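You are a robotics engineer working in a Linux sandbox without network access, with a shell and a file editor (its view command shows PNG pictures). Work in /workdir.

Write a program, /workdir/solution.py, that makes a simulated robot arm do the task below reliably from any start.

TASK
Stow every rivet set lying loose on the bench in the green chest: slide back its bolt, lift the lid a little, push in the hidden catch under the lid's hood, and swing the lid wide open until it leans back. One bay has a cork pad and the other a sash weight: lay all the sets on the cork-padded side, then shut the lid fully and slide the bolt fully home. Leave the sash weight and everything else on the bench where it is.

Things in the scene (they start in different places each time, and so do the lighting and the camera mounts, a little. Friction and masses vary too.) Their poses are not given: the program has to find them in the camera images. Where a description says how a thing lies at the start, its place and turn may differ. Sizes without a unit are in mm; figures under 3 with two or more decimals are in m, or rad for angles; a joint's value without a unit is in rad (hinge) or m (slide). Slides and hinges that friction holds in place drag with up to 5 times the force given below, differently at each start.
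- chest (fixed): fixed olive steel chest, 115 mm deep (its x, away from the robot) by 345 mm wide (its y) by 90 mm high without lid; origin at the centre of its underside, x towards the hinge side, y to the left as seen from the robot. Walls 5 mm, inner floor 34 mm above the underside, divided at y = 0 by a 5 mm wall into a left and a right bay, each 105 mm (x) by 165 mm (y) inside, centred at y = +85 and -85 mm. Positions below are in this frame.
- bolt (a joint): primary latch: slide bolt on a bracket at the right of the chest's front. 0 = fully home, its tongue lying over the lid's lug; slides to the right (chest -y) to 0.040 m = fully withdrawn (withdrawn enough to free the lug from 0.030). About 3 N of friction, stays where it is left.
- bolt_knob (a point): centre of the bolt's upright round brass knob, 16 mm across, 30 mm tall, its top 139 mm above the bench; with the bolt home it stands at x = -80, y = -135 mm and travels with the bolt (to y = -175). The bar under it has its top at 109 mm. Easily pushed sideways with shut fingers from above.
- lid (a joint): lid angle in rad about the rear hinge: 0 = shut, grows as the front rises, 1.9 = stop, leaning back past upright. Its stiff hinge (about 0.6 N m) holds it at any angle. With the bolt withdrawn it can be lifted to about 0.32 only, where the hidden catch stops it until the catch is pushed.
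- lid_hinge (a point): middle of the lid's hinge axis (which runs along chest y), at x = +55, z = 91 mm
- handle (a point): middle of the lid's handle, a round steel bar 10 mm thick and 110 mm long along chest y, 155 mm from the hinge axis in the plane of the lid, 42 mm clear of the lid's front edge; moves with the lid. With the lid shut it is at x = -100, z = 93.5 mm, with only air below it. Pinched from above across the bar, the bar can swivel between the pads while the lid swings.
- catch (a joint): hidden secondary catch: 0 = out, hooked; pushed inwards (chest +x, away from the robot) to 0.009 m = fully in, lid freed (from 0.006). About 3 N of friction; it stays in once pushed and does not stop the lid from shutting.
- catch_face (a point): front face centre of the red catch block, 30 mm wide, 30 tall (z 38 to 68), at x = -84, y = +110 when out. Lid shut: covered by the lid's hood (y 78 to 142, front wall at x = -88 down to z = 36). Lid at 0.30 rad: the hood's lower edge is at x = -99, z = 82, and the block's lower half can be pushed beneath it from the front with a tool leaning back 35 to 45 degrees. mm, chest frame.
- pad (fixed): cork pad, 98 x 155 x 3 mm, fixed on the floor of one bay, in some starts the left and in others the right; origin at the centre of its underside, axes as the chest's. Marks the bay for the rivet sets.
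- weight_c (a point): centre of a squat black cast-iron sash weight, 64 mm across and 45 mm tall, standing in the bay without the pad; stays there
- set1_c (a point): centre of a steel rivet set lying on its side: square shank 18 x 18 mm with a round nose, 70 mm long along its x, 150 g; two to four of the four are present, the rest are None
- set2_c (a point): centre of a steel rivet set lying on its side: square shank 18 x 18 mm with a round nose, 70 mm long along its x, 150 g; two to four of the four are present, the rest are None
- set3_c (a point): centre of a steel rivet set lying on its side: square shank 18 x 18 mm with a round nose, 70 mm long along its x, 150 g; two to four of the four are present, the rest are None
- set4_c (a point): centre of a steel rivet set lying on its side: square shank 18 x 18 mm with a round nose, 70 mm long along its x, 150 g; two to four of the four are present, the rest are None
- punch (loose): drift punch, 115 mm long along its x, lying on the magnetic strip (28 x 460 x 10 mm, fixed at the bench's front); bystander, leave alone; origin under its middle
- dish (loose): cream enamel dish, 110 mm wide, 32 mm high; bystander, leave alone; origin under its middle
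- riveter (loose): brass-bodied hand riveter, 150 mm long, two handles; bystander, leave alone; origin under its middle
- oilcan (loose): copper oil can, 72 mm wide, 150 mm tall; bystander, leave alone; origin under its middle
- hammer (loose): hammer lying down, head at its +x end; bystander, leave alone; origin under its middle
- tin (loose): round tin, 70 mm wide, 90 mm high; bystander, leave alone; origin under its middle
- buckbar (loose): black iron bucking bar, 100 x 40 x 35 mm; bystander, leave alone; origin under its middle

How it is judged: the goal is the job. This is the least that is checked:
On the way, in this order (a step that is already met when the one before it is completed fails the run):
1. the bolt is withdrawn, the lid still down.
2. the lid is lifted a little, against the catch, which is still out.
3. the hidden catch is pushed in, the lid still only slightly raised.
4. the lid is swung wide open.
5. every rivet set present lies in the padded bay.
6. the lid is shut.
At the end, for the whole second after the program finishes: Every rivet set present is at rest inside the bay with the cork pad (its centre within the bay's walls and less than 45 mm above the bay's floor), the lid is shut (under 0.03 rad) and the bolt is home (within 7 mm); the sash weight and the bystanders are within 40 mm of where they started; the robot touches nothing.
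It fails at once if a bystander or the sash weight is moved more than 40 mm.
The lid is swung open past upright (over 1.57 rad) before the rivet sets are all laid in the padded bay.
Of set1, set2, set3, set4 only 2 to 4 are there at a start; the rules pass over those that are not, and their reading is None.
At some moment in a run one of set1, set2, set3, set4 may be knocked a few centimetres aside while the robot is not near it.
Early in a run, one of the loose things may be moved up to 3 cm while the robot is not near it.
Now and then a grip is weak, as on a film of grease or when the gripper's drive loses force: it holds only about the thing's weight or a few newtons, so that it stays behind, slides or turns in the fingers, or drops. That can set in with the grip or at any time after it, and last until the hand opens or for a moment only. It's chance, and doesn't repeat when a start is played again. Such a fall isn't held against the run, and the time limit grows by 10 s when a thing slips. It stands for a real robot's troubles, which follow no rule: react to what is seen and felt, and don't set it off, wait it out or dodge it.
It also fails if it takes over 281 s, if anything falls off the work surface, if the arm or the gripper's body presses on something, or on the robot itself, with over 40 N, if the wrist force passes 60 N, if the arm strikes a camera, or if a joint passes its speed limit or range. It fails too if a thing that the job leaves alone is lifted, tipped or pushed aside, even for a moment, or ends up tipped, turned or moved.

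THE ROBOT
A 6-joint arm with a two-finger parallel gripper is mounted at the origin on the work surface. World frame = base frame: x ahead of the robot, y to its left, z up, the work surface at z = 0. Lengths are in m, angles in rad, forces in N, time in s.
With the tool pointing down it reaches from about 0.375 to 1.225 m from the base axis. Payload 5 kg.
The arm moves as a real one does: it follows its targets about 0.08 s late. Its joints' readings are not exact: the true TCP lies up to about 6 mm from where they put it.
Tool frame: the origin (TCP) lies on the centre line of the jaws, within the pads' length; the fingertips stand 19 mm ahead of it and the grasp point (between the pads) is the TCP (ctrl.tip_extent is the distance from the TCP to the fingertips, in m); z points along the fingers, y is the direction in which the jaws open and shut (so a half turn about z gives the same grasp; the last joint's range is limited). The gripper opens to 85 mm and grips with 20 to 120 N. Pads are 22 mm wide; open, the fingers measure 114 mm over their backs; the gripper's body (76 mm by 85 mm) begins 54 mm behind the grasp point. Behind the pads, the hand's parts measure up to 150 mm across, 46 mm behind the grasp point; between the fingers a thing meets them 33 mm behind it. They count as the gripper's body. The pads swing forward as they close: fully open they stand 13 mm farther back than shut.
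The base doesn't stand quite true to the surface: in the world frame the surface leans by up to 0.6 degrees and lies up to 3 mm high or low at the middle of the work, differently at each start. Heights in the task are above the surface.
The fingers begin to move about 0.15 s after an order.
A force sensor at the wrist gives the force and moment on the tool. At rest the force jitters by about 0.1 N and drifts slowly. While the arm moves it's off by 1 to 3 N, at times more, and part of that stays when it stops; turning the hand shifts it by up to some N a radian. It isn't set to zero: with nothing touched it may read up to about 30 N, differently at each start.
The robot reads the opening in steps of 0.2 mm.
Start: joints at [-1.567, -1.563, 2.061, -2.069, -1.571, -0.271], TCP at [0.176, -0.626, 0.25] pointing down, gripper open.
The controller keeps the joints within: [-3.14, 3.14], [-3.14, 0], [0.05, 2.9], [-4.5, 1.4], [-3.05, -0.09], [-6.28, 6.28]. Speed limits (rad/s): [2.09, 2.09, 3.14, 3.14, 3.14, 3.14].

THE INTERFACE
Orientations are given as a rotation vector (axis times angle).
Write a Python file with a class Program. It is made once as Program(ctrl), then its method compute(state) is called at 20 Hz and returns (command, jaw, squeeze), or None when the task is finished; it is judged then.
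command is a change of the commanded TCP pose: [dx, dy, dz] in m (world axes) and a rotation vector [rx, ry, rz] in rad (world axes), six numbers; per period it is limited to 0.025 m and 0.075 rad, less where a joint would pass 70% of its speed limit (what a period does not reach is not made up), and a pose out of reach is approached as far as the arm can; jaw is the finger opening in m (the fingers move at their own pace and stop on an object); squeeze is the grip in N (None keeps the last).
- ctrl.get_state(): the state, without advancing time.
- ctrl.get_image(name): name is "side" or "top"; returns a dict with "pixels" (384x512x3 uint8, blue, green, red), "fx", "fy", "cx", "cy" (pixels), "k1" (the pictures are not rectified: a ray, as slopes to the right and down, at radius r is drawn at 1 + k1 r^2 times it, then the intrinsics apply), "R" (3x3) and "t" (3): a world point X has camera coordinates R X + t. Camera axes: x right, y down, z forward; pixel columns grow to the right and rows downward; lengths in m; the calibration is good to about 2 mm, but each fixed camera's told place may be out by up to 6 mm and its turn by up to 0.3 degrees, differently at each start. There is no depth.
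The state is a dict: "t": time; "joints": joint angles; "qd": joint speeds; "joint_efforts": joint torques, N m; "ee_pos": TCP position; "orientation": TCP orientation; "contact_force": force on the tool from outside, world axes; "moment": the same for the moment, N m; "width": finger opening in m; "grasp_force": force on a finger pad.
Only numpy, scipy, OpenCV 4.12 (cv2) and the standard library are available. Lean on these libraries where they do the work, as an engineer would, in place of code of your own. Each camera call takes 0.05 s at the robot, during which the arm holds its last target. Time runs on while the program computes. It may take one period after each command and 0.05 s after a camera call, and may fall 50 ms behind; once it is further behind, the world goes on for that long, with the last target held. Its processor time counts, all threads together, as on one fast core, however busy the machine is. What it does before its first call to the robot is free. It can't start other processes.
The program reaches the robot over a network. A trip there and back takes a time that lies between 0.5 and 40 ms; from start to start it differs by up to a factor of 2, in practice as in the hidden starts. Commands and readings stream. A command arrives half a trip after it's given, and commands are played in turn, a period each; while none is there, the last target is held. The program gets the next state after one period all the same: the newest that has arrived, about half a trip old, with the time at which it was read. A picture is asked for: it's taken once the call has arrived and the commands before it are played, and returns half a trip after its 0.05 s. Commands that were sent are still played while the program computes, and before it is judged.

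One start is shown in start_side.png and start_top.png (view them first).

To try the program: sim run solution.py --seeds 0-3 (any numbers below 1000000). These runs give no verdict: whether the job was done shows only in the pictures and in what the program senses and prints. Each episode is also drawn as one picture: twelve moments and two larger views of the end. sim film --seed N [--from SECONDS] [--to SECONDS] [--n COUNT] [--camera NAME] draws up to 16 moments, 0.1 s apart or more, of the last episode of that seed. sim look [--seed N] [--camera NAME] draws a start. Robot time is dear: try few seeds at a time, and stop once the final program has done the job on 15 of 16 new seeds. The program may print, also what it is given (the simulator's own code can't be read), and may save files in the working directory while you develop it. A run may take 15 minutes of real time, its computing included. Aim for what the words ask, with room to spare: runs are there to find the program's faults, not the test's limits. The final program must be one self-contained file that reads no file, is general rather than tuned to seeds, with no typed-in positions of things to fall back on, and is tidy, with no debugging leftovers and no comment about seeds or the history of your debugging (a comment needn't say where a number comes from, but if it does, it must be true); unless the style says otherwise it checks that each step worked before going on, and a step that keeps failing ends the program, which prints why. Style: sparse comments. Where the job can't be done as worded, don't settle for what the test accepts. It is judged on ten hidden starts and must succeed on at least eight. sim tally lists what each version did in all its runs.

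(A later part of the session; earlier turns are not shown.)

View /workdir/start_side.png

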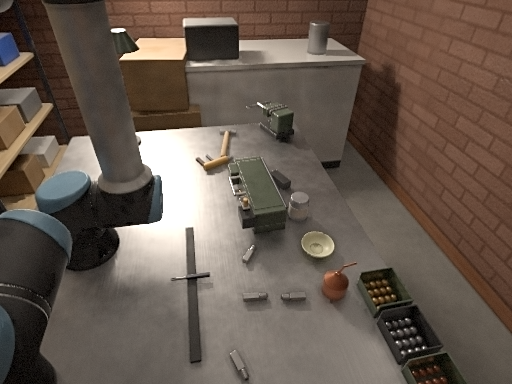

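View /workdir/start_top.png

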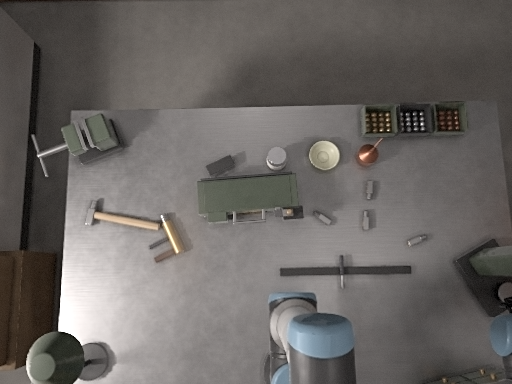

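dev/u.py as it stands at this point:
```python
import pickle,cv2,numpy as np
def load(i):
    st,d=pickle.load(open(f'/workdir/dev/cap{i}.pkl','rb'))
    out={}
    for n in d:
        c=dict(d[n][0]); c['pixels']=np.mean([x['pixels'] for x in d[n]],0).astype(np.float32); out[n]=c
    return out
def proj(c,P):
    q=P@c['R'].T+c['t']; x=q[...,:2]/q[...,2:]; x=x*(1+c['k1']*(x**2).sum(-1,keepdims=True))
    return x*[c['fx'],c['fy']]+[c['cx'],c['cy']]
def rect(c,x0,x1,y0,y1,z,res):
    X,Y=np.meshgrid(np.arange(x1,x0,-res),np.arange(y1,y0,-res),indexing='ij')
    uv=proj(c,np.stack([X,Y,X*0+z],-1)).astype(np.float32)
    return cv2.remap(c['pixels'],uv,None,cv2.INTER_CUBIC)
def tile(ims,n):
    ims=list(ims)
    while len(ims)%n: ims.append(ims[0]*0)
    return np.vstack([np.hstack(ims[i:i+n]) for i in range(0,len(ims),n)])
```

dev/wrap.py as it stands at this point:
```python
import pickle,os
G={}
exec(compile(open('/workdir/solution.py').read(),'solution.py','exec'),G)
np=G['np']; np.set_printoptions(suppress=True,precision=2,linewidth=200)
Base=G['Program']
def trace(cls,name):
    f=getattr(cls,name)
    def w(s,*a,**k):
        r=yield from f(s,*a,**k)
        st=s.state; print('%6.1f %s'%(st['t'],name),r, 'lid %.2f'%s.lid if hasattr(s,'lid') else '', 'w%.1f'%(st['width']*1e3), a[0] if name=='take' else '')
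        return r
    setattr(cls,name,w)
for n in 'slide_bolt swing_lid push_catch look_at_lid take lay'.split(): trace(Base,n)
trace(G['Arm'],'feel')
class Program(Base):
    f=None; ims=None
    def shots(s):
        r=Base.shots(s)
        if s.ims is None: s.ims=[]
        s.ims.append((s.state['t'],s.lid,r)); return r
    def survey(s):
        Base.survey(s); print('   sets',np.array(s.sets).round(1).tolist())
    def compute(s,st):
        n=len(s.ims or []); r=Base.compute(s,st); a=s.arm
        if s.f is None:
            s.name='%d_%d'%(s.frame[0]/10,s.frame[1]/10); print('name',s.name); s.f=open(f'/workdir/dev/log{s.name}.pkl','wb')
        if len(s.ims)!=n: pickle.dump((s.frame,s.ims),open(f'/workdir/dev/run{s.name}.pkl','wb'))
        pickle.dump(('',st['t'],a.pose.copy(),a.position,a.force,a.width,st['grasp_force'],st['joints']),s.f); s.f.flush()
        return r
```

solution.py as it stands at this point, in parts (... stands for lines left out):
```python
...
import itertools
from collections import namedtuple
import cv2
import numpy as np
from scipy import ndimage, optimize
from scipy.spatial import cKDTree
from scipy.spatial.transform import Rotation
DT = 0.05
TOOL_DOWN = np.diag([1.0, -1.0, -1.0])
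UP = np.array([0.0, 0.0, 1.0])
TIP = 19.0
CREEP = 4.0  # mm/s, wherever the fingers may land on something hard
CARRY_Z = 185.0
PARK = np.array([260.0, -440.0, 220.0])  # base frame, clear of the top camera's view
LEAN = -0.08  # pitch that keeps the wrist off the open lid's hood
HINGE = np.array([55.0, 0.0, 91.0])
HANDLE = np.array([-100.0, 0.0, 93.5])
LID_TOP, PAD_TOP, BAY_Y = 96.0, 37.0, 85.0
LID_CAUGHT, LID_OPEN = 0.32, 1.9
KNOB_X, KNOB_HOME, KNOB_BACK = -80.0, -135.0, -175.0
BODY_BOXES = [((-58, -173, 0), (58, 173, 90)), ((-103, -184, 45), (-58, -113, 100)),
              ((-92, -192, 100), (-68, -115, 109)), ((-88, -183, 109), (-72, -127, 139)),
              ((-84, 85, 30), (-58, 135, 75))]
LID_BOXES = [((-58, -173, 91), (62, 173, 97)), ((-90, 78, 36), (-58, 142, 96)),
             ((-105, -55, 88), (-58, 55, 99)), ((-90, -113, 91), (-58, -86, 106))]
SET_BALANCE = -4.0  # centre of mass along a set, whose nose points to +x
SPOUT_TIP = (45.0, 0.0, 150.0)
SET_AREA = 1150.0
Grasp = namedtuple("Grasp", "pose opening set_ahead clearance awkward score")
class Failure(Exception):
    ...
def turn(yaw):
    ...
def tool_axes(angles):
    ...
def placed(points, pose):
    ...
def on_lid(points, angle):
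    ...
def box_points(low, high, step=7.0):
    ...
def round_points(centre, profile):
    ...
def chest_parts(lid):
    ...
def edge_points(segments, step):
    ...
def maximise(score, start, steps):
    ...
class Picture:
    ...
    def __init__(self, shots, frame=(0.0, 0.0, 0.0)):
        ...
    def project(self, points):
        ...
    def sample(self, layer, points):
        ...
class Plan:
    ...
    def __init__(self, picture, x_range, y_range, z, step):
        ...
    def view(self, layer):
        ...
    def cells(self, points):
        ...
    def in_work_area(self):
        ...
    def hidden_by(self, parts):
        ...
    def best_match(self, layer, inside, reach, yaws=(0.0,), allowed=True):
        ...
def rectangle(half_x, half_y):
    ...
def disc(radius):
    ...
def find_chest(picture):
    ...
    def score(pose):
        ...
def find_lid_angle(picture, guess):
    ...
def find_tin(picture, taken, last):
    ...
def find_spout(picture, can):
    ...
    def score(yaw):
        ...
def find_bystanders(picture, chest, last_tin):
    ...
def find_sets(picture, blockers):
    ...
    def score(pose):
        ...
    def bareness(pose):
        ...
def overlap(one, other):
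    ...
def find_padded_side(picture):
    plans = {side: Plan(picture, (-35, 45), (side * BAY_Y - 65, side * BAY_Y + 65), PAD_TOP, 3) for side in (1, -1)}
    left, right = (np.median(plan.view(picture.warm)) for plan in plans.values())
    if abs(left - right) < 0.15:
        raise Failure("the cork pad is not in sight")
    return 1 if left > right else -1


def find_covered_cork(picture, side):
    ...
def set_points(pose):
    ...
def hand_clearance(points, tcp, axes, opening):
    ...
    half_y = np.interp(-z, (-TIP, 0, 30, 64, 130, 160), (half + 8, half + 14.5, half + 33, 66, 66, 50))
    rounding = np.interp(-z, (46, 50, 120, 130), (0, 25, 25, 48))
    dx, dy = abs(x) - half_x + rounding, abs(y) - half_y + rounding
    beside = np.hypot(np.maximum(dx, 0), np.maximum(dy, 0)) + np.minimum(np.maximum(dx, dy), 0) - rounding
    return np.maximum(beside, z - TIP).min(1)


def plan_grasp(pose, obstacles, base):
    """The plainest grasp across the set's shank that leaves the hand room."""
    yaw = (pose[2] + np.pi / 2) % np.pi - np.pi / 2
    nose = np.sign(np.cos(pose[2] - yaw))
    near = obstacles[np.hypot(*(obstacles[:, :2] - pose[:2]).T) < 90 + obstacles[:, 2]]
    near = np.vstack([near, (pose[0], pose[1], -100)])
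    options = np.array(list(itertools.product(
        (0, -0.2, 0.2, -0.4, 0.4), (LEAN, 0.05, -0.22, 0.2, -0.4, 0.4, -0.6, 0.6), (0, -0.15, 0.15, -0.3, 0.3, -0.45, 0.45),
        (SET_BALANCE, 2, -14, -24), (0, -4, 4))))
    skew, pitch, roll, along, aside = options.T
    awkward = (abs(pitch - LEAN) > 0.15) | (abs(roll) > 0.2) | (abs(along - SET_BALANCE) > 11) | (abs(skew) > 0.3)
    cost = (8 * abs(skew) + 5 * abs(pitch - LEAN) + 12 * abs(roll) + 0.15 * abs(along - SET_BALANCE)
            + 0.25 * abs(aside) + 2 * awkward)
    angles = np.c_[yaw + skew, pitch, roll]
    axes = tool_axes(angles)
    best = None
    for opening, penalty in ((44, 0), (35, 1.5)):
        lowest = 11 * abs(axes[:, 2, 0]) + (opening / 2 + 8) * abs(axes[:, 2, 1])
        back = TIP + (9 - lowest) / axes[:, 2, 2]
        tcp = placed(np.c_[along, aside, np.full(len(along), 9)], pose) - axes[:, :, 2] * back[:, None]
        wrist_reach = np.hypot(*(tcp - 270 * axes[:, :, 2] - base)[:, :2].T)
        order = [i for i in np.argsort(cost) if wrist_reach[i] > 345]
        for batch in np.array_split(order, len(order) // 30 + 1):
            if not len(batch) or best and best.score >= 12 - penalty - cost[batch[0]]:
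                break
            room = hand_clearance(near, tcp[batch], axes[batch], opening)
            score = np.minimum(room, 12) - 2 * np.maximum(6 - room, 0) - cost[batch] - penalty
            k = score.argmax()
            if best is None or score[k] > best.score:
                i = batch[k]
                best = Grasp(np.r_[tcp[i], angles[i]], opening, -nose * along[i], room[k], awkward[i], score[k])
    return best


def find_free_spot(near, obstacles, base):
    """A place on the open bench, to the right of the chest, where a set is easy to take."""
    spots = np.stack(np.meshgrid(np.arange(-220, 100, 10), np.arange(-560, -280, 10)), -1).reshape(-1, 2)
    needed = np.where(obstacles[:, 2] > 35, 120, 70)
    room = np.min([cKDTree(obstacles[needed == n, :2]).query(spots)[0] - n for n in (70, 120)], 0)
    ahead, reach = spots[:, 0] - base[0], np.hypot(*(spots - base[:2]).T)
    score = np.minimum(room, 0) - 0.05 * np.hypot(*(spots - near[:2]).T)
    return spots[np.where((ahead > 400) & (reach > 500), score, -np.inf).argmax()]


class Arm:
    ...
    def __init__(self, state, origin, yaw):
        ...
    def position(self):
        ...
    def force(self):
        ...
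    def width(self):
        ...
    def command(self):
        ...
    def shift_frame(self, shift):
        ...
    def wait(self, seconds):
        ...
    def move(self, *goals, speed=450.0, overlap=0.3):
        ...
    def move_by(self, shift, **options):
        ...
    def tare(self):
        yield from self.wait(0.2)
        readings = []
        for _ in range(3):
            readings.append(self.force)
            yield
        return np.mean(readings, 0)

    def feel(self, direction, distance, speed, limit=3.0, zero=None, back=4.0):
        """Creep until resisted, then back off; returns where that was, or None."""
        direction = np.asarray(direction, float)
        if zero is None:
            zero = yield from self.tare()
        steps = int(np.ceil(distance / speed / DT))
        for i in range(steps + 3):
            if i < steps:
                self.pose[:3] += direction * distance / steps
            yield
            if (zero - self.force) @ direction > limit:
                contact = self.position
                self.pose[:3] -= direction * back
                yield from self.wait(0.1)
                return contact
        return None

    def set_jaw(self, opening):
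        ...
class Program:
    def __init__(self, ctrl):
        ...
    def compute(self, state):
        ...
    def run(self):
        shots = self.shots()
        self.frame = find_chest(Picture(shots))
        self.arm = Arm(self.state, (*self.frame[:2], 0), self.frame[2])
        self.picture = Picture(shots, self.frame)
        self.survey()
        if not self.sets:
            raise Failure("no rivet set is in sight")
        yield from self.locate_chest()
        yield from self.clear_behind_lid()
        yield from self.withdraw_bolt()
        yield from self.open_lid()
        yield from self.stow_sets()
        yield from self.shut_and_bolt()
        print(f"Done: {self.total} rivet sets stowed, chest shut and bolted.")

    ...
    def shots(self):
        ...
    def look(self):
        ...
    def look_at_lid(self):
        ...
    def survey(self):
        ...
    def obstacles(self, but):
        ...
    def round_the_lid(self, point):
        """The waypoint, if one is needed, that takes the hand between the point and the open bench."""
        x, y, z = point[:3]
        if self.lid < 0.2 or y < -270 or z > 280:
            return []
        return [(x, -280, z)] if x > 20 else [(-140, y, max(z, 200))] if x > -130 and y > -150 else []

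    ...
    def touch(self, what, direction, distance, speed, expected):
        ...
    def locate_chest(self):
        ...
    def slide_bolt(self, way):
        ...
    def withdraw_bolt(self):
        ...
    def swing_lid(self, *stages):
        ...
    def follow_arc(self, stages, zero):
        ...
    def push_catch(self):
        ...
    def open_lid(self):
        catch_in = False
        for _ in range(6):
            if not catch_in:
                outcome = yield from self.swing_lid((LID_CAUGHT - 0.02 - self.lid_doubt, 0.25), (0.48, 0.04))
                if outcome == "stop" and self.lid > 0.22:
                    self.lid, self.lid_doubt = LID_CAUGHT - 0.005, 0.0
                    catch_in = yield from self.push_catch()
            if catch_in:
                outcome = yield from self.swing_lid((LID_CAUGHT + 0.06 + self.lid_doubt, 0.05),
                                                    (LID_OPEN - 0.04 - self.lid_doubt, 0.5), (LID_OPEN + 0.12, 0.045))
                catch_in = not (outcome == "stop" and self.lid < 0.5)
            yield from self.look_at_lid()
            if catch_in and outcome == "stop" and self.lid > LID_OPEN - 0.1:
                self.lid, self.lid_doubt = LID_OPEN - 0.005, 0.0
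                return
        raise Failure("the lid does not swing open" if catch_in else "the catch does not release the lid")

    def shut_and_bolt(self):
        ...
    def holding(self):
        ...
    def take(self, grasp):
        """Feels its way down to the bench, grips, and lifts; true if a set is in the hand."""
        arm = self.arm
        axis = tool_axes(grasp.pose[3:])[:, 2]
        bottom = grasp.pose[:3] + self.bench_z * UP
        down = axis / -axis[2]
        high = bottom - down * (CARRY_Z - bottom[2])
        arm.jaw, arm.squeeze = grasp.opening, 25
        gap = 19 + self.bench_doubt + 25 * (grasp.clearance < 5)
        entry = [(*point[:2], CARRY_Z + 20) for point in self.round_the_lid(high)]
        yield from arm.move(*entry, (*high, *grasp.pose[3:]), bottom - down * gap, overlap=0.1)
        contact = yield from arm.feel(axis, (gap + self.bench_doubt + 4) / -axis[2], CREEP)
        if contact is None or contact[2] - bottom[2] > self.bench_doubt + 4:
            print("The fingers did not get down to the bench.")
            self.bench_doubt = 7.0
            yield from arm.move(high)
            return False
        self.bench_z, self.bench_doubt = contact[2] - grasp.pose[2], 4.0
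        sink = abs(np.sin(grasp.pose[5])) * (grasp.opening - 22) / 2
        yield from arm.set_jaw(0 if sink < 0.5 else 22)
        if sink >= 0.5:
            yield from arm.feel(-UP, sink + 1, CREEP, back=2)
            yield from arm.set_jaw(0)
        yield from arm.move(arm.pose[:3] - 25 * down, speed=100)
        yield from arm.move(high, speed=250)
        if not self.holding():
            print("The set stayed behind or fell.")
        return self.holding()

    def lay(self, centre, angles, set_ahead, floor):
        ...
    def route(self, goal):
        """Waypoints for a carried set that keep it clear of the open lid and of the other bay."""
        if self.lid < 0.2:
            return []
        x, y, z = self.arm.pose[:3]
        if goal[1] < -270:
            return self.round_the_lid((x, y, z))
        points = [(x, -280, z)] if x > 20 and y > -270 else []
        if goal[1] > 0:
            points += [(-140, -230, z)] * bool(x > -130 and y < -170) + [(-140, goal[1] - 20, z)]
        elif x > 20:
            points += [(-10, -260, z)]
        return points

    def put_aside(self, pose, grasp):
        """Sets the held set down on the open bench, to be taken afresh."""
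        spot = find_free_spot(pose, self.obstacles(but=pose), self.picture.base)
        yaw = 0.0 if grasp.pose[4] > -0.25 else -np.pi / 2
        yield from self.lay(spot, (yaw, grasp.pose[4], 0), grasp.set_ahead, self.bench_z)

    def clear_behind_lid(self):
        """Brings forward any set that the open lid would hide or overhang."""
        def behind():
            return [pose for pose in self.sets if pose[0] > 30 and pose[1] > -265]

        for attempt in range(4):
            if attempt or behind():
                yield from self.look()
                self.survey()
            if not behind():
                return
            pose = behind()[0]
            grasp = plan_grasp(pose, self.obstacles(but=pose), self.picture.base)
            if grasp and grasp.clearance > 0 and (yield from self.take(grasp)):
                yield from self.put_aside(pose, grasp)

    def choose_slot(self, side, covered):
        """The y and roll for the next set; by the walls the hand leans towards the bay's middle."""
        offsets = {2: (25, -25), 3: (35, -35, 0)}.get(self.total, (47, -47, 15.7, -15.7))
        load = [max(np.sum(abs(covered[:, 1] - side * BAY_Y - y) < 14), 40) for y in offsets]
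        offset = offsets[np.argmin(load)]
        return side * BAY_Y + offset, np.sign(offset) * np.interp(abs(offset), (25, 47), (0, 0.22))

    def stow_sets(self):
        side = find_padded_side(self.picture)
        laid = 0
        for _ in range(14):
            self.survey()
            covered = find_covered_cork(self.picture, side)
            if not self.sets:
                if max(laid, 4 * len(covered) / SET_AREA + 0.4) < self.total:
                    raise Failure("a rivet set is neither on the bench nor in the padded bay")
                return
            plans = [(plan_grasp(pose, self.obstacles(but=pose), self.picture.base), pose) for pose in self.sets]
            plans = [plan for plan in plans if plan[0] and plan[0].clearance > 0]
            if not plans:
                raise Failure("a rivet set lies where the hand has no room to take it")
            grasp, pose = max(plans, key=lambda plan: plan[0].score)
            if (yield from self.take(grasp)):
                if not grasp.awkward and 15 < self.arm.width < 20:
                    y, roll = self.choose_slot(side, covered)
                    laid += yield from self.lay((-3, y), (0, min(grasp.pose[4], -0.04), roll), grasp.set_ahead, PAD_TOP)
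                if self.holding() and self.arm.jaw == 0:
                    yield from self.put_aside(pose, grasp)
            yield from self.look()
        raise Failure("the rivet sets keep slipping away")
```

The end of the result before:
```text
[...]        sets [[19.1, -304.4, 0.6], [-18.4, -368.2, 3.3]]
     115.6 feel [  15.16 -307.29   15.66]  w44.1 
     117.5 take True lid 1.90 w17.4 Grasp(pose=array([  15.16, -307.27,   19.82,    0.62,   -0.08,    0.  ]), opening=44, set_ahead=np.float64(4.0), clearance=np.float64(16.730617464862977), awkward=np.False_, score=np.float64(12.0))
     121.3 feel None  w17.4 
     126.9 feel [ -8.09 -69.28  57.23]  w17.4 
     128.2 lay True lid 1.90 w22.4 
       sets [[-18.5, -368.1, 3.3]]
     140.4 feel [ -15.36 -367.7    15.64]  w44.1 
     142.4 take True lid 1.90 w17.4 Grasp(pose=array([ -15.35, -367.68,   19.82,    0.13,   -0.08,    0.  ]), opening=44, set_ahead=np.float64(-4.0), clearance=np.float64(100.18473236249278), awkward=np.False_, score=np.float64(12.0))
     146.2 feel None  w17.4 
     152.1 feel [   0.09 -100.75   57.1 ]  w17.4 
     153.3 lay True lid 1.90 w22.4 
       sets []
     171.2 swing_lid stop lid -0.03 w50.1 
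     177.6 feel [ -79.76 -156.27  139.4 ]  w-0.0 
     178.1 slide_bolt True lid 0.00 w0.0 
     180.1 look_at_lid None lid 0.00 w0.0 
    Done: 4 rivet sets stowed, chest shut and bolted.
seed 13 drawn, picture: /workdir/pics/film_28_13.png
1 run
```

```bash
cd /workdir/dev; cat > bay.py <<'E'
import pickle,sys
exec(open('/workdir/solution.py').read())
from u import tile
rows=[]
for name in sys.argv[1:]:
    fr,ims=pickle.load(open(f'run{name}.pkl','rb'));row=[]
    for t,lid,sh in ims:
        pic=Picture(sh,fr); pl=Plan(pic,(-120,130),(-200,200),53,1.2); im=(255*((np.exp(pl.view(pic.log))-6).clip(0,255)/255)**.7)[::-1,::-1].astype(np.uint8).copy(); txt='%.0f lid %.2f/%.2f'%(t,lid,find_lid_angle(pic,lid))
        if lid>1.7:
            try: txt+=' n%.2f'%(4*len(find_covered_cork(pic,find_padded_side(pic)))/SET_AREA)
            except Failure: pass
        cv2.putText(im,txt,(2,14),0,.5,(0,255,255)); row.append(im)
    while len(row)%6: row.append(row[0]*0)
    rows+=row
cv2.imwrite('a.png',tile(rows,6))
E
python3 bay.py 56_17; cd ..; sim film --seed 13 --from 96 --to 103 --n 8
```

View /workdir/dev/a.png

View /workdir/pics/film_28_13.png

```text
picture: /workdir/pics/part_0_13.png
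```

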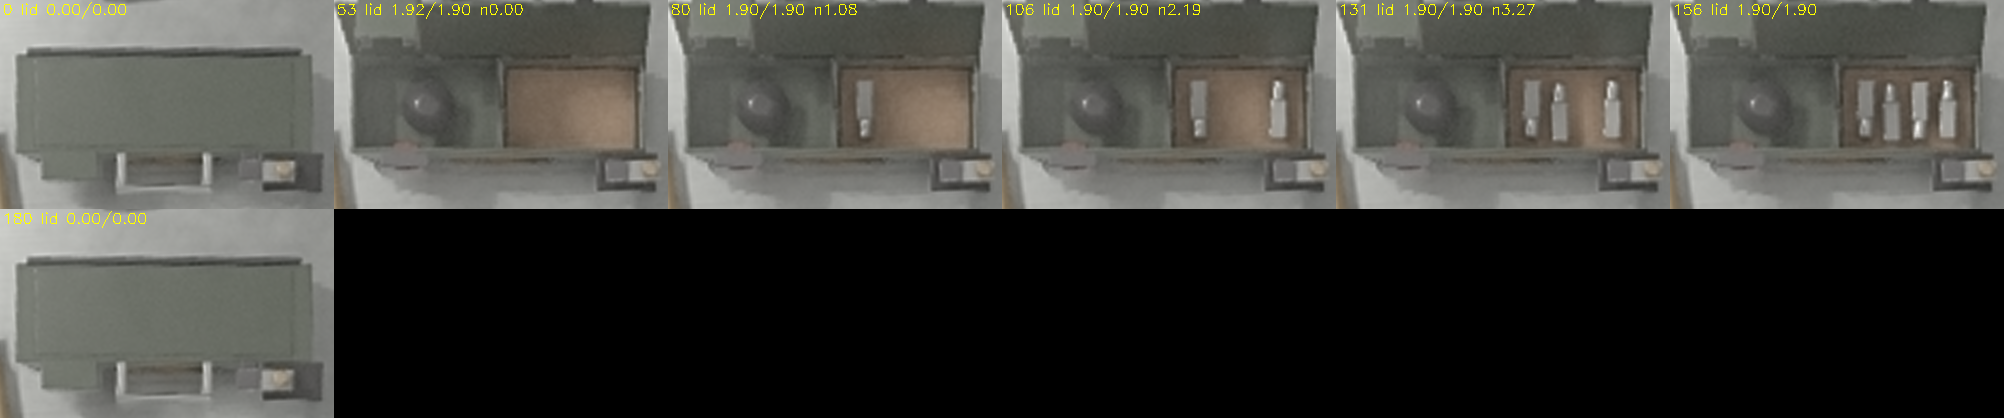

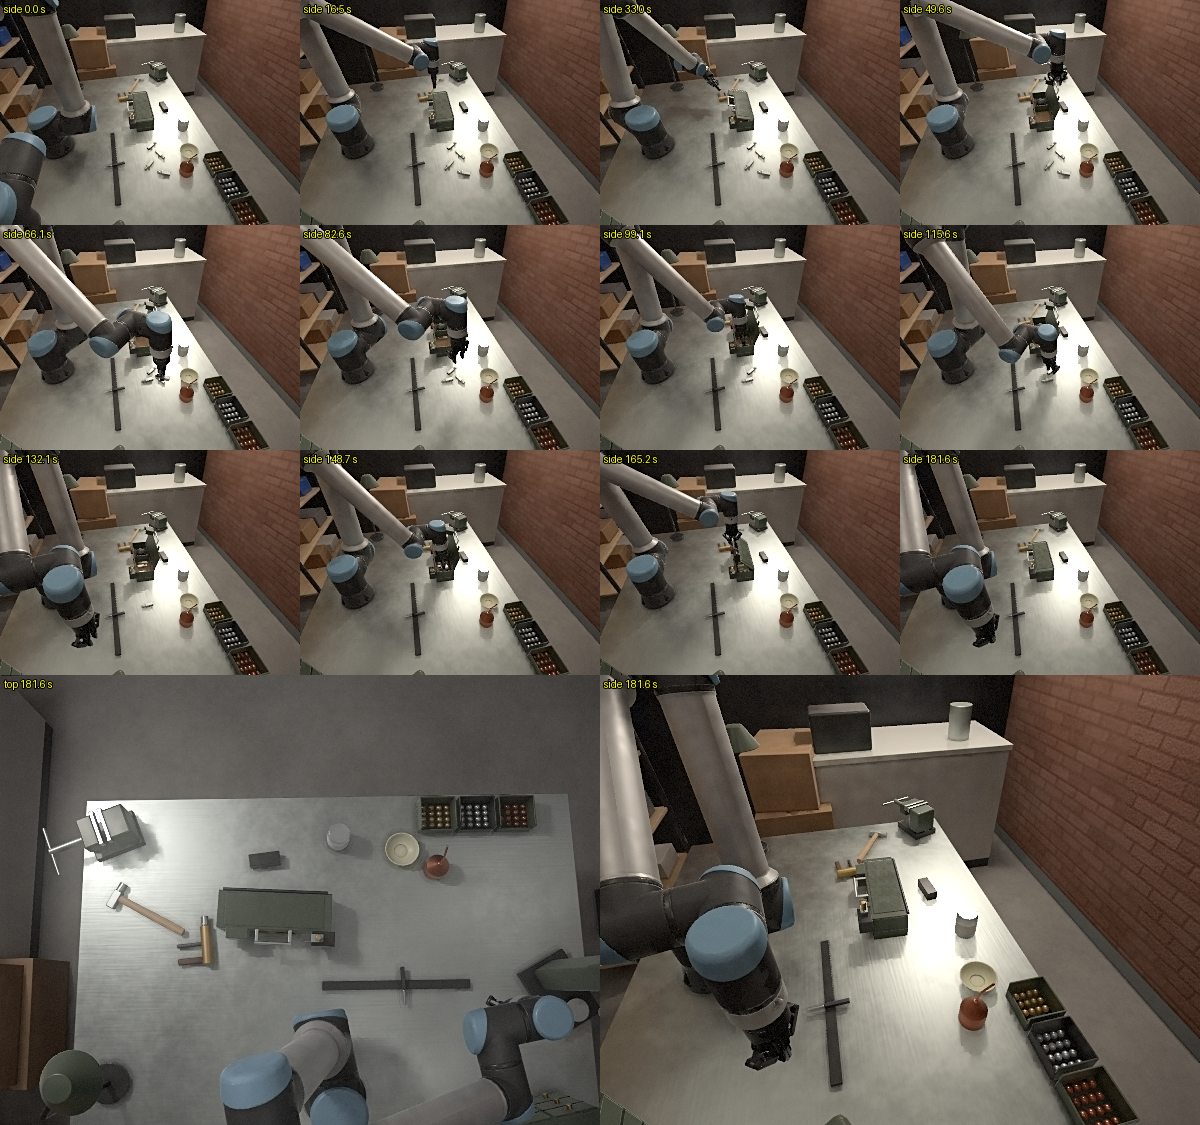

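```bash
cd /workdir; python3 - <<'E'
s=open('solution.py').read()
s=s.replace("left, right = (np.median(plan.view(picture.warm)) for plan in plans.values())\n    if abs(left - right) < 0.15:","left, right = (np.percentile(plan.view(picture.warm), 70) for plan in plans.values())\n    if abs(left - right) < 0.08:")
open('solution.py','w').write(s)
E
sed -i "s/a\[0\] if name=='take' else ''/'%s o%d c%.0f awk%d'%(a[0].pose,a[0].opening,a[0].clearance,a[0].awkward) if name=='take' else ''/" dev/wrap.py
sim run dev/wrap.py --seeds 6-8 | grep -v "feel None"; sim run dev/wrap.py --seeds 21| grep -v "feel None"
```

```text
seed 6: stopped at 152.75 s: the arm or the gripper's body pressed on something with over 40 N (gripper body on bolt_c1) (152.75 s, 6.03 s of it while the program computed)
  peaks (forces smoothed over 0.04 s; joint_speed as a share of its limit): {'wrist_N': 42.93, 'joint_speed': 0.57}
  printed:
       sets [[-112.8, -334.7, 2.8], [-107.0, -258.5, 0.0], [34.4, -342.9, 0.5]]
    name 62_6
       7.6 feel [-19.98 100.   121.62]  w0.0 
      11.5 feel [-96.18 115.02 104.88]  w0.0 
      15.0 feel [-20.02 188.81 105.  ]  w-0.0 
      20.9 feel [ -80.17 -156.04  138.72]  w-0.0 
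      21.4 slide_bolt True lid 0.00 w0.0 
      29.6 swing_lid stop lid 0.35 w38.1 
      36.0 feel [-94.14 115.81  49.73]  w-0.0 
      39.1 push_catch True lid 0.32 w0.0 
      49.2 swing_lid stop lid 1.92 w38.1 
      51.8 look_at_lid None lid 1.90 w38.1 
       sets [[-112.8, -334.6, 2.8], [34.3, -343.0, 0.5], [-96.7, -187.9, 0.8]]
      62.8 feel [-109.55 -335.64   16.8 ]  w44.1 
      64.7 take True lid 1.90 w17.4 [-109.79 -335.54   19.82   -0.29   -0.08    0.  ] o44 c77 awk0
      75.3 feel [ -0.01 118.78  58.48]  w17.4 
      76.5 lay True lid 1.90 w22.4 
       sets [[34.3, -343.0, 0.5], [-96.7, -187.8, 0.8]]
      89.6 feel [  24.79 -340.86   21.17]  w35.0 
      92.7 take True lid 1.90 w18.0 [  24.72 -340.83   24.45    0.49   -0.22   -0.15] o35 c12 awk0
      96.5 feel [-22.07  56.95 112.78]  w17.8 
      97.2 lay False lid 1.90 w17.8 
     105.7 feel [ -48.21 -309.98   23.94]  w17.8 
     107.0 lay True lid 1.90 w22.8 
       sets [[-41.5, -306.8, 0.0], [-96.7, -187.9, 0.8]]
     118.1 feel [ -46.38 -306.96   16.54]  w44.1 
     120.1 take True lid 1.90 w17.4 [ -46.4  -306.92   19.82    0.02   -0.08    0.  ] o44 c49 awk0
     130.3 feel [-8.06 51.3  58.28]  w17.4 
     131.6 lay True lid 1.90 w22.4 
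       sets [[-96.7, -187.8, 0.8]]
     146.4 feel [-112.46 -202.87   17.06]  w44.1 
     148.6 take True lid 1.90 w17.4 [-113.21 -203.57   21.89    0.76   -0.6     0.  ] o44 c18 awk1
seed 7: ran (219.78 s, 8.91 s of it while the program computed)
  peaks (forces smoothed over 0.04 s; joint_speed as a share of its limit): {'wrist_N': 28.36, 'joint_speed': 0.58}
  printed:
       sets [[-130.6, -149.7, 0.9], [-129.8, -308.7, 0.1], [-104.9, -232.8, 2.5], [-48.3, -350.1, 4.8]]
    name 61_3
       7.7 feel [-19.95 100.01 120.89]  w0.0 
      11.3 feel [-100.13  115.    105.  ]  w0.0 
      14.9 feel [-20.02 188.02 105.  ]  w-0.0 
      20.9 feel [ -80.21 -157.33  138.55]  w-0.0 
      21.4 slide_bolt True lid 0.00 w0.0 
      29.6 swing_lid stop lid 0.35 w38.1 
      36.1 feel [-93.29 115.8   49.76]  w-0.0 
      39.2 push_catch True lid 0.32 w0.0 
      49.3 swing_lid stop lid 1.92 w38.1 
      51.8 look_at_lid None lid 1.90 w38.1 
       sets [[-129.7, -308.7, 0.1], [-179.5, -174.7, 1.2], [-104.8, -232.8, 2.5], [-48.5, -350.0, 4.8]]
      63.6 feel [-133.99 -309.07   12.62]  w44.1 
      65.6 take True lid 1.90 w17.4 [-134.58 -309.1    19.82    0.08   -0.08    0.  ] o44 c36 awk0
      75.2 feel [ -7.97 -40.7   57.64]  w17.4 
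      76.4 lay True lid 1.90 w22.4 
       sets [[-179.6, -174.8, 1.2], [-104.9, -232.8, 2.5], [-48.6, -350.1, 4.8]]
      89.2 feel [-181.48 -179.33   13.23]  w44.1 
    The set stayed behind or fell.
      91.2 take False lid 1.90 w0.0 [-181.51 -179.25   19.82    1.18   -0.08    0.  ] o44 c13 awk0
       sets [[-180.3, -175.0, 1.2], [-104.7, -233.0, 2.5], [-48.7, -350.1, 4.8]]
     104.6 feel [-182.05 -179.56   13.23]  w44.1 
     106.6 take True lid 1.90 w17.4 [-182.09 -179.53   19.82    1.19   -0.08    0.  ] o44 c13 awk0
     116.7 feel [  -7.95 -129.37   57.22]  w17.4 
     117.9 lay True lid 1.90 w22.4 
       sets [[-104.9, -232.8, 2.5], [-48.6, -349.4, 4.8]]
     129.8 feel [ -48.95 -344.51   13.44]  w44.1 
     131.8 take True lid 1.90 w17.4 [ -48.97 -344.52   19.82   -1.5    -0.08    0.  ] o44 c54 awk0
     142.3 feel [ -7.92 -69.27  56.67]  w17.4 
     143.5 lay True lid 1.90 w22.4 
       sets [[-104.9, -232.8, 2.5]]
     157.1 feel [ -95.15 -239.58   14.06]  w44.1 
     159.3 take True lid 1.90 w17.4 [ -94.36 -240.12   21.89   -0.61    0.6     0.  ] o44 c12 awk1
     167.4 feel [-104.63 -309.99   16.62]  w17.4 
     168.9 lay True lid 1.90 w22.4 
       sets [[-114.3, -304.8, 3.1]]
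     179.4 feel [-111.25 -304.9    12.79]  w44.1 
     181.4 take True lid 1.90 w17.4 [-111.17 -304.9    19.82   -0.04   -0.08    0.  ] o44 c48 awk0
     191.2 feel [   0.22 -100.73   56.07]  w17.4 
     192.5 lay True lid 1.90 w22.4 
       sets []
     209.7 swing_lid stop lid -0.03 w50.1 
     216.1 feel [ -79.73 -156.49  139.64]  w-0.0 
     216.6 slide_bolt True lid 0.00 w0.0 
     218.3 look_at_lid None lid 0.00 w0.0 
    Done: 4 rivet sets stowed, chest shut and bolted.
seed 8: ran (159.52 s, 7.01 s of it while the program computed)
  peaks (forces smoothed over 0.04 s; joint_speed as a share of its limit): {'wrist_N': 29.26, 'joint_speed': 0.61}
  printed:
       sets [[141.6, -222.9, 4.5], [-70.1, -349.7, -0.0]]
    name 52_4
       8.0 feel [-20.  100.  118.8]  w0.0 
      11.8 feel [-97.39 115.01 104.98]  w0.0 
      15.3 feel [-20.02 189.36 104.99]  w-0.0 
       sets [[-71.0, -349.7, -0.0], [151.8, -152.8, 4.6]]
      31.0 feel [ 152.3  -149.5    17.29]  w44.1 
      32.9 take True lid 0.00 w17.4 [ 152.2  -149.66   19.82    1.45   -0.08    0.  ] o44 c22 awk0
      42.2 feel [  32.87 -300.03   21.16]  w17.4 
      43.6 lay True lid 0.00 w22.4 
       sets [[29.1, -296.2, 3.1], [-71.0, -349.7, -0.0]]
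      52.2 feel [ -80.07 -156.81  138.68]  w-0.0 
      52.7 slide_bolt True lid 0.00 w0.0 
      60.9 swing_lid stop lid 0.35 w38.1 
      67.3 feel [-93.8  115.77  49.8 ]  w-0.0 
      70.4 push_catch True lid 0.32 w0.0 
      80.6 swing_lid stop lid 1.92 w38.1 
      82.9 look_at_lid None lid 1.90 w38.1 
       sets [[28.7, -295.8, 3.1], [-70.6, -349.7, -0.0]]
      92.5 feel [  31.77 -295.93   17.64]  w44.1 
      94.5 take True lid 1.90 w17.4 [  31.8  -295.93   19.82   -0.05   -0.08    0.  ] o44 c54 awk0
     105.3 feel [  0.02 110.02  57.97]  w17.4 
     106.6 lay True lid 1.90 w22.4 
       sets [[-70.7, -349.8, -0.0]]
     118.5 feel [ -75.61 -349.69   17.65]  w44.1 
     120.5 take True lid 1.90 w17.4 [ -75.61 -349.64   19.82   -0.03   -0.08    0.  ] o44 c67 awk0
     130.9 feel [-7.97 60.02 57.81]  w17.4 
     132.1 lay True lid 1.90 w22.4 
       sets []
     149.5 swing_lid stop lid -0.03 w50.1 
     155.9 feel [ -79.87 -156.45  139.56]  w-0.0 
     156.5 slide_bolt True lid 0.00 w0.0 
     158.0 look_at_lid None lid 0.00 w0.0 
    Done: 2 rivet sets stowed, chest shut and bolted.
seed 6 drawn, picture: /workdir/pics/film_31_6.png
seed 7 drawn, picture: /workdir/pics/film_31_7.png
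seed 8 drawn, picture: /workdir/pics/film_31_8.png
3 run
seed 21: ran (237.64 s, 10.47 s of it while the program computed)
  peaks (forces smoothed over 0.04 s; joint_speed as a share of its limit): {'wrist_N': 30.61, 'joint_speed': 0.57}
  printed:
       sets [[-9.6, -302.2, 0.5], [-118.7, -434.9, 1.3], [-139.9, -90.6, 5.2], [-96.5, -200.3, 5.6]]
    name 66_0
       7.7 feel [-19.96  99.99 120.48]  w0.0 
      10.9 feel [-105.17  115.02  104.91]  w0.0 
      15.1 feel [-20.03 179.69 104.99]  w-0.0 
      21.0 feel [ -80.06 -155.88  138.84]  w-0.0 
      21.5 slide_bolt True lid 0.00 w0.0 
      29.7 swing_lid stop lid 0.35 w38.1 
      36.1 feel [-93.9  115.8   49.69]  w-0.0 
      39.2 push_catch True lid 0.32 w0.0 
      49.4 swing_lid stop lid 1.92 w38.1 
      51.9 look_at_lid None lid 1.88 w38.1 
       sets [[27.4, -315.4, 0.5], [-118.7, -434.9, 1.3], [-139.9, -90.6, 5.2], [-96.5, -200.0, 5.6]]
      63.7 feel [-119.9  -439.74   20.98]  w44.1 
      65.6 take True lid 1.90 w17.4 [-119.88 -439.63   19.82    1.33   -0.08    0.  ] o44 c101 awk0
      77.4 feel [ -8.07 129.01  58.94]  w17.4 
      78.7 lay True lid 1.90 w22.4 
       sets [[27.3, -315.4, 0.5], [-139.8, -90.6, 5.2], [-96.5, -200.2, 5.5]]
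      92.5 feel [-142.51  -85.12   19.37]  w44.1 
      94.5 take True lid 1.90 w17.4 [-142.77  -84.57   20.94   -1.12   -0.22    0.  ] o44 c18 awk0
     104.2 feel [-10.37  41.5   60.28]  w17.4 
     105.4 lay True lid 1.90 w22.4 
       sets [[27.4, -315.4, 0.5], [-96.5, -200.2, 5.6]]
     118.0 feel [  12.77 -323.91   20.4 ]  w44.1 
     120.0 take True lid 1.90 w17.4 [  12.96 -323.76   20.94    0.53   -0.22    0.  ] o44 c15 awk0
     124.9 feel [-27.07 100.7   89.29]  w17.4 
     125.7 lay False lid 1.90 w17.4 
     133.7 feel [ -88.74 -350.04   28.3 ]  w17.4 
     135.0 lay True lid 1.90 w22.4 
       sets [[-73.7, -346.7, 0.1], [-96.5, -200.1, 5.6]]
     145.6 feel [ -78.67 -347.13   20.26]  w44.1 
     147.5 take True lid 1.90 w17.4 [ -78.58 -347.09   19.82    0.08   -0.08    0.  ] o44 c89 awk0
     157.3 feel [ -8.33 100.72  61.06]  w17.2 
     158.6 lay True lid 1.90 w22.1 
       sets [[-96.5, -200.3, 5.6]]
     173.5 feel [ -93.41 -210.77   22.48]  w44.1 
     175.2 feel [ -93.08 -212.71   22.8 ]  w21.9 
     177.2 take True lid 1.90 w18.0 [ -93.   -213.06   25.42   -1.13    0.6     0.15] o44 c11 awk1
     184.9 feel [-103.36 -310.01   26.89]  w18.0 
     186.3 lay True lid 1.90 w23.0 
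       sets [[-111.9, -307.6, -0.0]]
     196.3 feel [-117.05 -307.47   20.07]  w44.1 
     198.2 take True lid 1.90 w17.4 [-116.77 -307.46   19.82   -0.03   -0.08    0.  ] o44 c52 awk0
     208.4 feel [-8.03 69.31 58.26]  w17.4 
     209.7 lay True lid 1.90 w22.4 
       sets []
     227.5 swing_lid stop lid -0.03 w50.1 
     233.9 feel [ -79.92 -155.59  139.31]  w-0.0 
     234.5 slide_bolt True lid 0.00 w0.0 
     236.1 look_at_lid None lid 0.00 w0.0 
    Done: 4 rivet sets stowed, chest shut and bolted.
seed 21 drawn, picture: /workdir/pics/film_32_21.png
1 run
```

```bash
cd /workdir; python3 - <<'E'
s=open('solution.py').read()
def between(a,b,new):
    global s
    i=s.index(a); j=s.index(b,i); s=s[:i]+new+s[j:]
def rep(a,b):
    global s
    assert s.count(a)==1,(a,s.count(a)); s=s.replace(a,b)
between("def find_free_spot","class Arm",'''def wrist_has_room(tcp, axes, base):
    return np.hypot(*(tcp - 270 * axes[:, :, 2] - base)[:, :2].T) > 345


def plan_set_down(pose, grasp, obstacles, base):
    """A spot on the open bench where the set is easy to take again, and the hand's angles for leaving it there."""
    spots = np.stack(np.meshgrid(np.arange(-220, 30, 15), np.arange(-560, -280, 15)), -1).reshape(-1, 2)
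    spots = spots[(spots[:, 0] - base[0] > 400) & (np.hypot(*(spots - base[:2]).T) > 490)]
    needed = np.where(obstacles[:, 2] > 35, 120, 70)
    room = np.min([cKDTree(obstacles[needed == n, :2]).query(spots)[0] - n for n in (70, 120)], 0)
    yaws = sorted(np.arange(-2, 2.1, 0.5), key=lambda yaw: abs(yaw - grasp.pose[3]))
    angles = np.array([(yaw, grasp.pose[4], 0) for yaw in yaws])
    axes = tool_axes(angles)
    for spot in spots[np.argsort(0.05 * np.hypot(*(spots - pose[:2]).T) - np.minimum(room, 0))][:30]:
        tcp = np.r_[spot, 9] - grasp.set_ahead * axes[:, :, 0] - 12 * axes[:, :, 2]
        clear = (hand_clearance(obstacles, tcp, axes, 30) > 20) & wrist_has_room(tcp, axes, base)
        if clear.any():
            return spot, angles[clear.argmax()]
    raise Failure("there is no room on the bench to set a rivet set down")


''')
rep('''        wrist_reach = np.hypot(*(tcp - 270 * axes[:, :, 2] - base)[:, :2].T)
        order = [i for i in np.argsort(cost) if wrist_reach[i] > 345]
''','''        order = np.argsort(cost)
        order = order[wrist_has_room(tcp, axes, base)[order]]
''')
i=s.index("def wrist_has_room"); j=s.index("def plan_set_down"); w=s[i:j]; s=s[:i]+s[j:]; rep("def plan_grasp",w+"def plan_grasp")
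between("    def lay(","    def route",'''    def lay(self, rest, angles, set_ahead, in_bay, crowded=False):
        """Lowers the held set onto the rest point; false if it fell or something tall is in its way."""
        arm = self.arm
        axes = tool_axes(angles)
        way = -UP if in_bay else axes[:, 2]
        down = way / -way[2]
        bottom = rest + 9 * UP - set_ahead * axes[:, 0] - 12 * axes[:, 2]
        high = bottom - down * (CARRY_Z - bottom[2])
        yield from arm.move(*self.route(high), (*high, *angles), speed=330, overlap=0.25)
        yield from arm.move(bottom - down * (62 if in_bay else 40), speed=250)
        zero = yield from arm.tare()
        contact = None
        for height, speed in ((25, 25), (10, CREEP if crowded else 11), (-12, CREEP)):
            if contact is None and self.holding():
                distance = (arm.pose[2] - bottom[2] - height) / -way[2]
                contact = yield from arm.feel(way, distance, speed, 4, zero, back=1.5, going=self.holding)
        laid = self.holding() and not (in_bay and (contact is None or contact[2] - bottom[2] > 25))
        if laid:
            yield from arm.set_jaw(max(arm.width, 16) + 5)
        else:
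            print("Something is in the set's way." if self.holding() else "The set fell.")
        yield from arm.move(arm.pose[:3] - 25 * down, speed=120)
        yield from arm.move(high)
        return laid

''')
rep("zero=None, back=4.0):","zero=None, back=4.0, going=lambda: True):")
rep("""        for i in range(steps + 3):
            if i < steps:
                self.pose[:3] += direction * distance / steps
            yield
""","""        for i in range(steps + 3):
            if not going():
                break
            if i < steps:
                self.pose[:3] += direction * distance / steps
            yield
""")
between("        spot = find_free_spot","    def clear_behind",'''        spot, angles = plan_set_down(pose, grasp, self.obstacles(but=pose), self.picture.base)
        yield from self.lay(np.r_[spot, self.bench_z + 2], angles, grasp.set_ahead, in_bay=False)

''')
between("        def behind():","            if not behind():",'''        def behind(margin=0):
            return [pose for pose in self.sets if pose[0] > 30 - margin and pose[1] > -265 - margin]

        for _ in range(4):
            if behind(margin=90):
                yield from self.look()
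                self.survey()
''')
rep("        yield from self.clear_behind_lid()\n","")
rep("""            if catch_in:
                outcome""","""            if catch_in:
                if self.lid < 0.5:
                    yield from self.clear_behind_lid()
                outcome""")
rep("if self.lid < 0.2 or y","if self.lid < 0.5 or y"); rep("        if self.lid < 0.2:\n","        if self.lid < 0.5:\n")
rep("grasp.opening, 25","grasp.opening, 20")
between("    def choose_slot","    def stow_sets",'''    def lay_in_bay(self, grasp, side, covered):
        """Lays the sets side by side, the outer ones first; by the walls the hand leans towards the middle."""
        offsets = np.array({2: (25, -25), 3: (35, -35, 0)}.get(self.total, (47, -47, 15.7, -15.7)))
        apart = abs(covered[:, 1] - side * BAY_Y - offsets[:, None])
        slot = np.maximum((apart < 14).sum(1), 40).argmin()
        roll = np.sign(offsets[slot]) * np.interp(abs(offsets[slot]), (25, 47), (0, 0.22))
        rest = np.array([-2, side * BAY_Y + offsets[slot], PAD_TOP])
        angles = (0, np.clip(grasp.pose[4], -0.14, -0.04), roll)
        return (yield from self.lay(rest, angles, grasp.set_ahead, in_bay=True, crowded=(apart[slot] < 18).sum() > 10))

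''')
between("                    y, roll = self.choose","                if self.holding() and","                    laid += yield from self.lay_in_bay(grasp, side, covered)\n")
open('solution.py','w').write(s)
E
cat dev/wrap.py > dev/slip.py; cat >> dev/slip.py <<'E'
W=Program
class Program(W):
    todo=[(1,.2),(1,.75),(1,1.4),(-1,1.2),(-1,.5),(-1,.2)]; prev=0
    def follow_arc(s,stages,zero):
        print('   pinch offset',s.arm.position-G['on_lid'](G['HANDLE'],s.lid),'lid %.2f'%s.lid)
        g=Base.follow_arc(s,stages,zero); way=np.sign(stages[-1][0]-s.lid); fired=False
        while True:
            try: next(g)
            except StopIteration as e: return e.value
            if not fired and s.todo and s.todo[0][0]==way and (s.lid-s.todo[0][1])*way>0:
                s.todo.pop(0); s.arm.jaw=38; fired=True
            yield
E
sim run dev/wrap.py --seeds 6 | grep -v "feel None" & sim run dev/slip.py --seeds 22| grep -v "feel None"; wait
```

```text
seed 22: stopped at 74.82 s: the force at the wrist passed 60 N (74.82 s, 1.26 s of it while the program computed)
  peaks (forces smoothed over 0.04 s; joint_speed as a share of its limit): {'wrist_N': 66.21, 'joint_speed': 0.64}
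  printed:
       sets [[45.0, -455.1, 5.8], [14.7, -378.3, 3.0]]
    name 51_18
       8.8 feel [-19.95 100.02 117.37]  w0.0 
      13.0 feel [-92.32 115.   104.86]  w0.0 
      16.5 feel [-20.01 189.08 105.05]  w-0.0 
      22.5 feel [ -80.1  -156.51  138.86]  w-0.0 
      23.0 slide_bolt True lid 0.00 w0.0 
       pinch offset [-0.08  0.   -1.91] lid 0.00
    Lost the lid's handle.
      29.6 swing_lid slip lid 0.25 w38.1 
      32.1 look_at_lid None lid 0.22 w38.1 
       pinch offset [-1.   -0.   -2.22] lid 0.22
      46.5 swing_lid stop lid 0.36 w38.1 
      52.9 feel [-94.11 115.83  49.71]  w-0.0 
      56.0 push_catch True lid 0.32 w0.0 
       pinch offset [ 0.    0.01 -1.92] lid 0.32
    Lost the lid's handle.
      62.4 swing_lid slip lid 0.87 w38.1 
      65.2 look_at_lid None lid 0.81 w38.1 
seed 22 drawn, picture: /workdir/pics/film_33_22.png
1 run
seed 6: ran (184.11 s, 8.3 s of it while the program computed)
  peaks (forces smoothed over 0.04 s; joint_speed as a share of its limit): {'wrist_N': 28.71, 'joint_speed': 0.59}
  printed:
       sets [[-112.8, -334.7, 2.8], [-107.0, -258.5, 0.0], [34.4, -342.9, 0.5]]
    name 62_6
       7.5 feel [-19.98 100.   121.62]  w0.0 
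      11.4 feel [-96.18 115.02 104.88]  w0.0 
      14.9 feel [-20.02 188.81 105.  ]  w-0.0 
      20.8 feel [ -80.17 -156.04  138.72]  w-0.0 
      21.4 slide_bolt True lid 0.00 w0.0 
      29.5 swing_lid stop lid 0.35 w38.1 
      35.9 feel [-94.14 115.81  49.73]  w-0.0 
      39.0 push_catch True lid 0.32 w0.0 
       sets [[-112.8, -334.6, 2.8], [34.2, -343.1, 0.5], [-96.7, -187.8, 0.8]]
      54.2 swing_lid stop lid 1.92 w38.1 
      56.8 look_at_lid None lid 1.90 w38.1 
       sets [[-112.8, -334.7, 2.8], [34.3, -343.0, 0.5], [-96.7, -187.8, 0.8]]
      67.8 feel [-109.55 -335.68   16.8 ]  w44.1 
      69.7 take True lid 1.90 w17.4 [-109.8  -335.58   19.82   -0.29   -0.08    0.  ] o44 c77 awk0
      79.0 feel [  0.99 118.81  58.48]  w17.4 
      80.2 lay True lid 1.90 w22.4 
       sets [[34.3, -343.0, 0.5], [-96.7, -187.9, 0.8]]
      93.3 feel [  24.8  -340.85   21.17]  w35.0 
      96.5 take True lid 1.90 w17.4 [  24.73 -340.83   24.45    0.49   -0.22   -0.15] o35 c12 awk0
     104.8 feel [-7.64 51.19 60.34]  w17.4 
     106.1 lay True lid 1.90 w22.4 
       sets [[-96.7, -187.8, 0.8]]
     120.9 feel [-112.45 -202.87   17.05]  w44.1 
     123.1 take True lid 1.90 w17.4 [-113.22 -203.56   21.89    0.76   -0.6     0.  ] o44 c18 awk1
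     126.8 feel [-147.48 -340.04   32.68]  w17.4 
     128.2 lay True lid 1.90 w22.4 
       sets [[-142.4, -327.4, 1.5]]
     142.1 feel [-142.73 -332.43   16.75]  w44.1 
     144.1 take True lid 1.90 w17.4 [-142.73 -332.28   19.82    1.5    -0.08    0.  ] o44 c46 awk0
     154.4 feel [-7.08 85.03 57.82]  w17.4 
     155.7 lay True lid 1.90 w22.4 
       sets []
     173.8 swing_lid stop lid -0.03 w50.1 
     180.3 feel [ -79.73 -155.73  139.5 ]  w-0.0 
     180.8 slide_bolt True lid 0.00 w0.0 
     182.6 look_at_lid None lid 0.01 w0.0 
    Done: 3 rivet sets stowed, chest shut and bolted.
seed 6 drawn, picture: /workdir/pics/film_34_6.png
1 run
```

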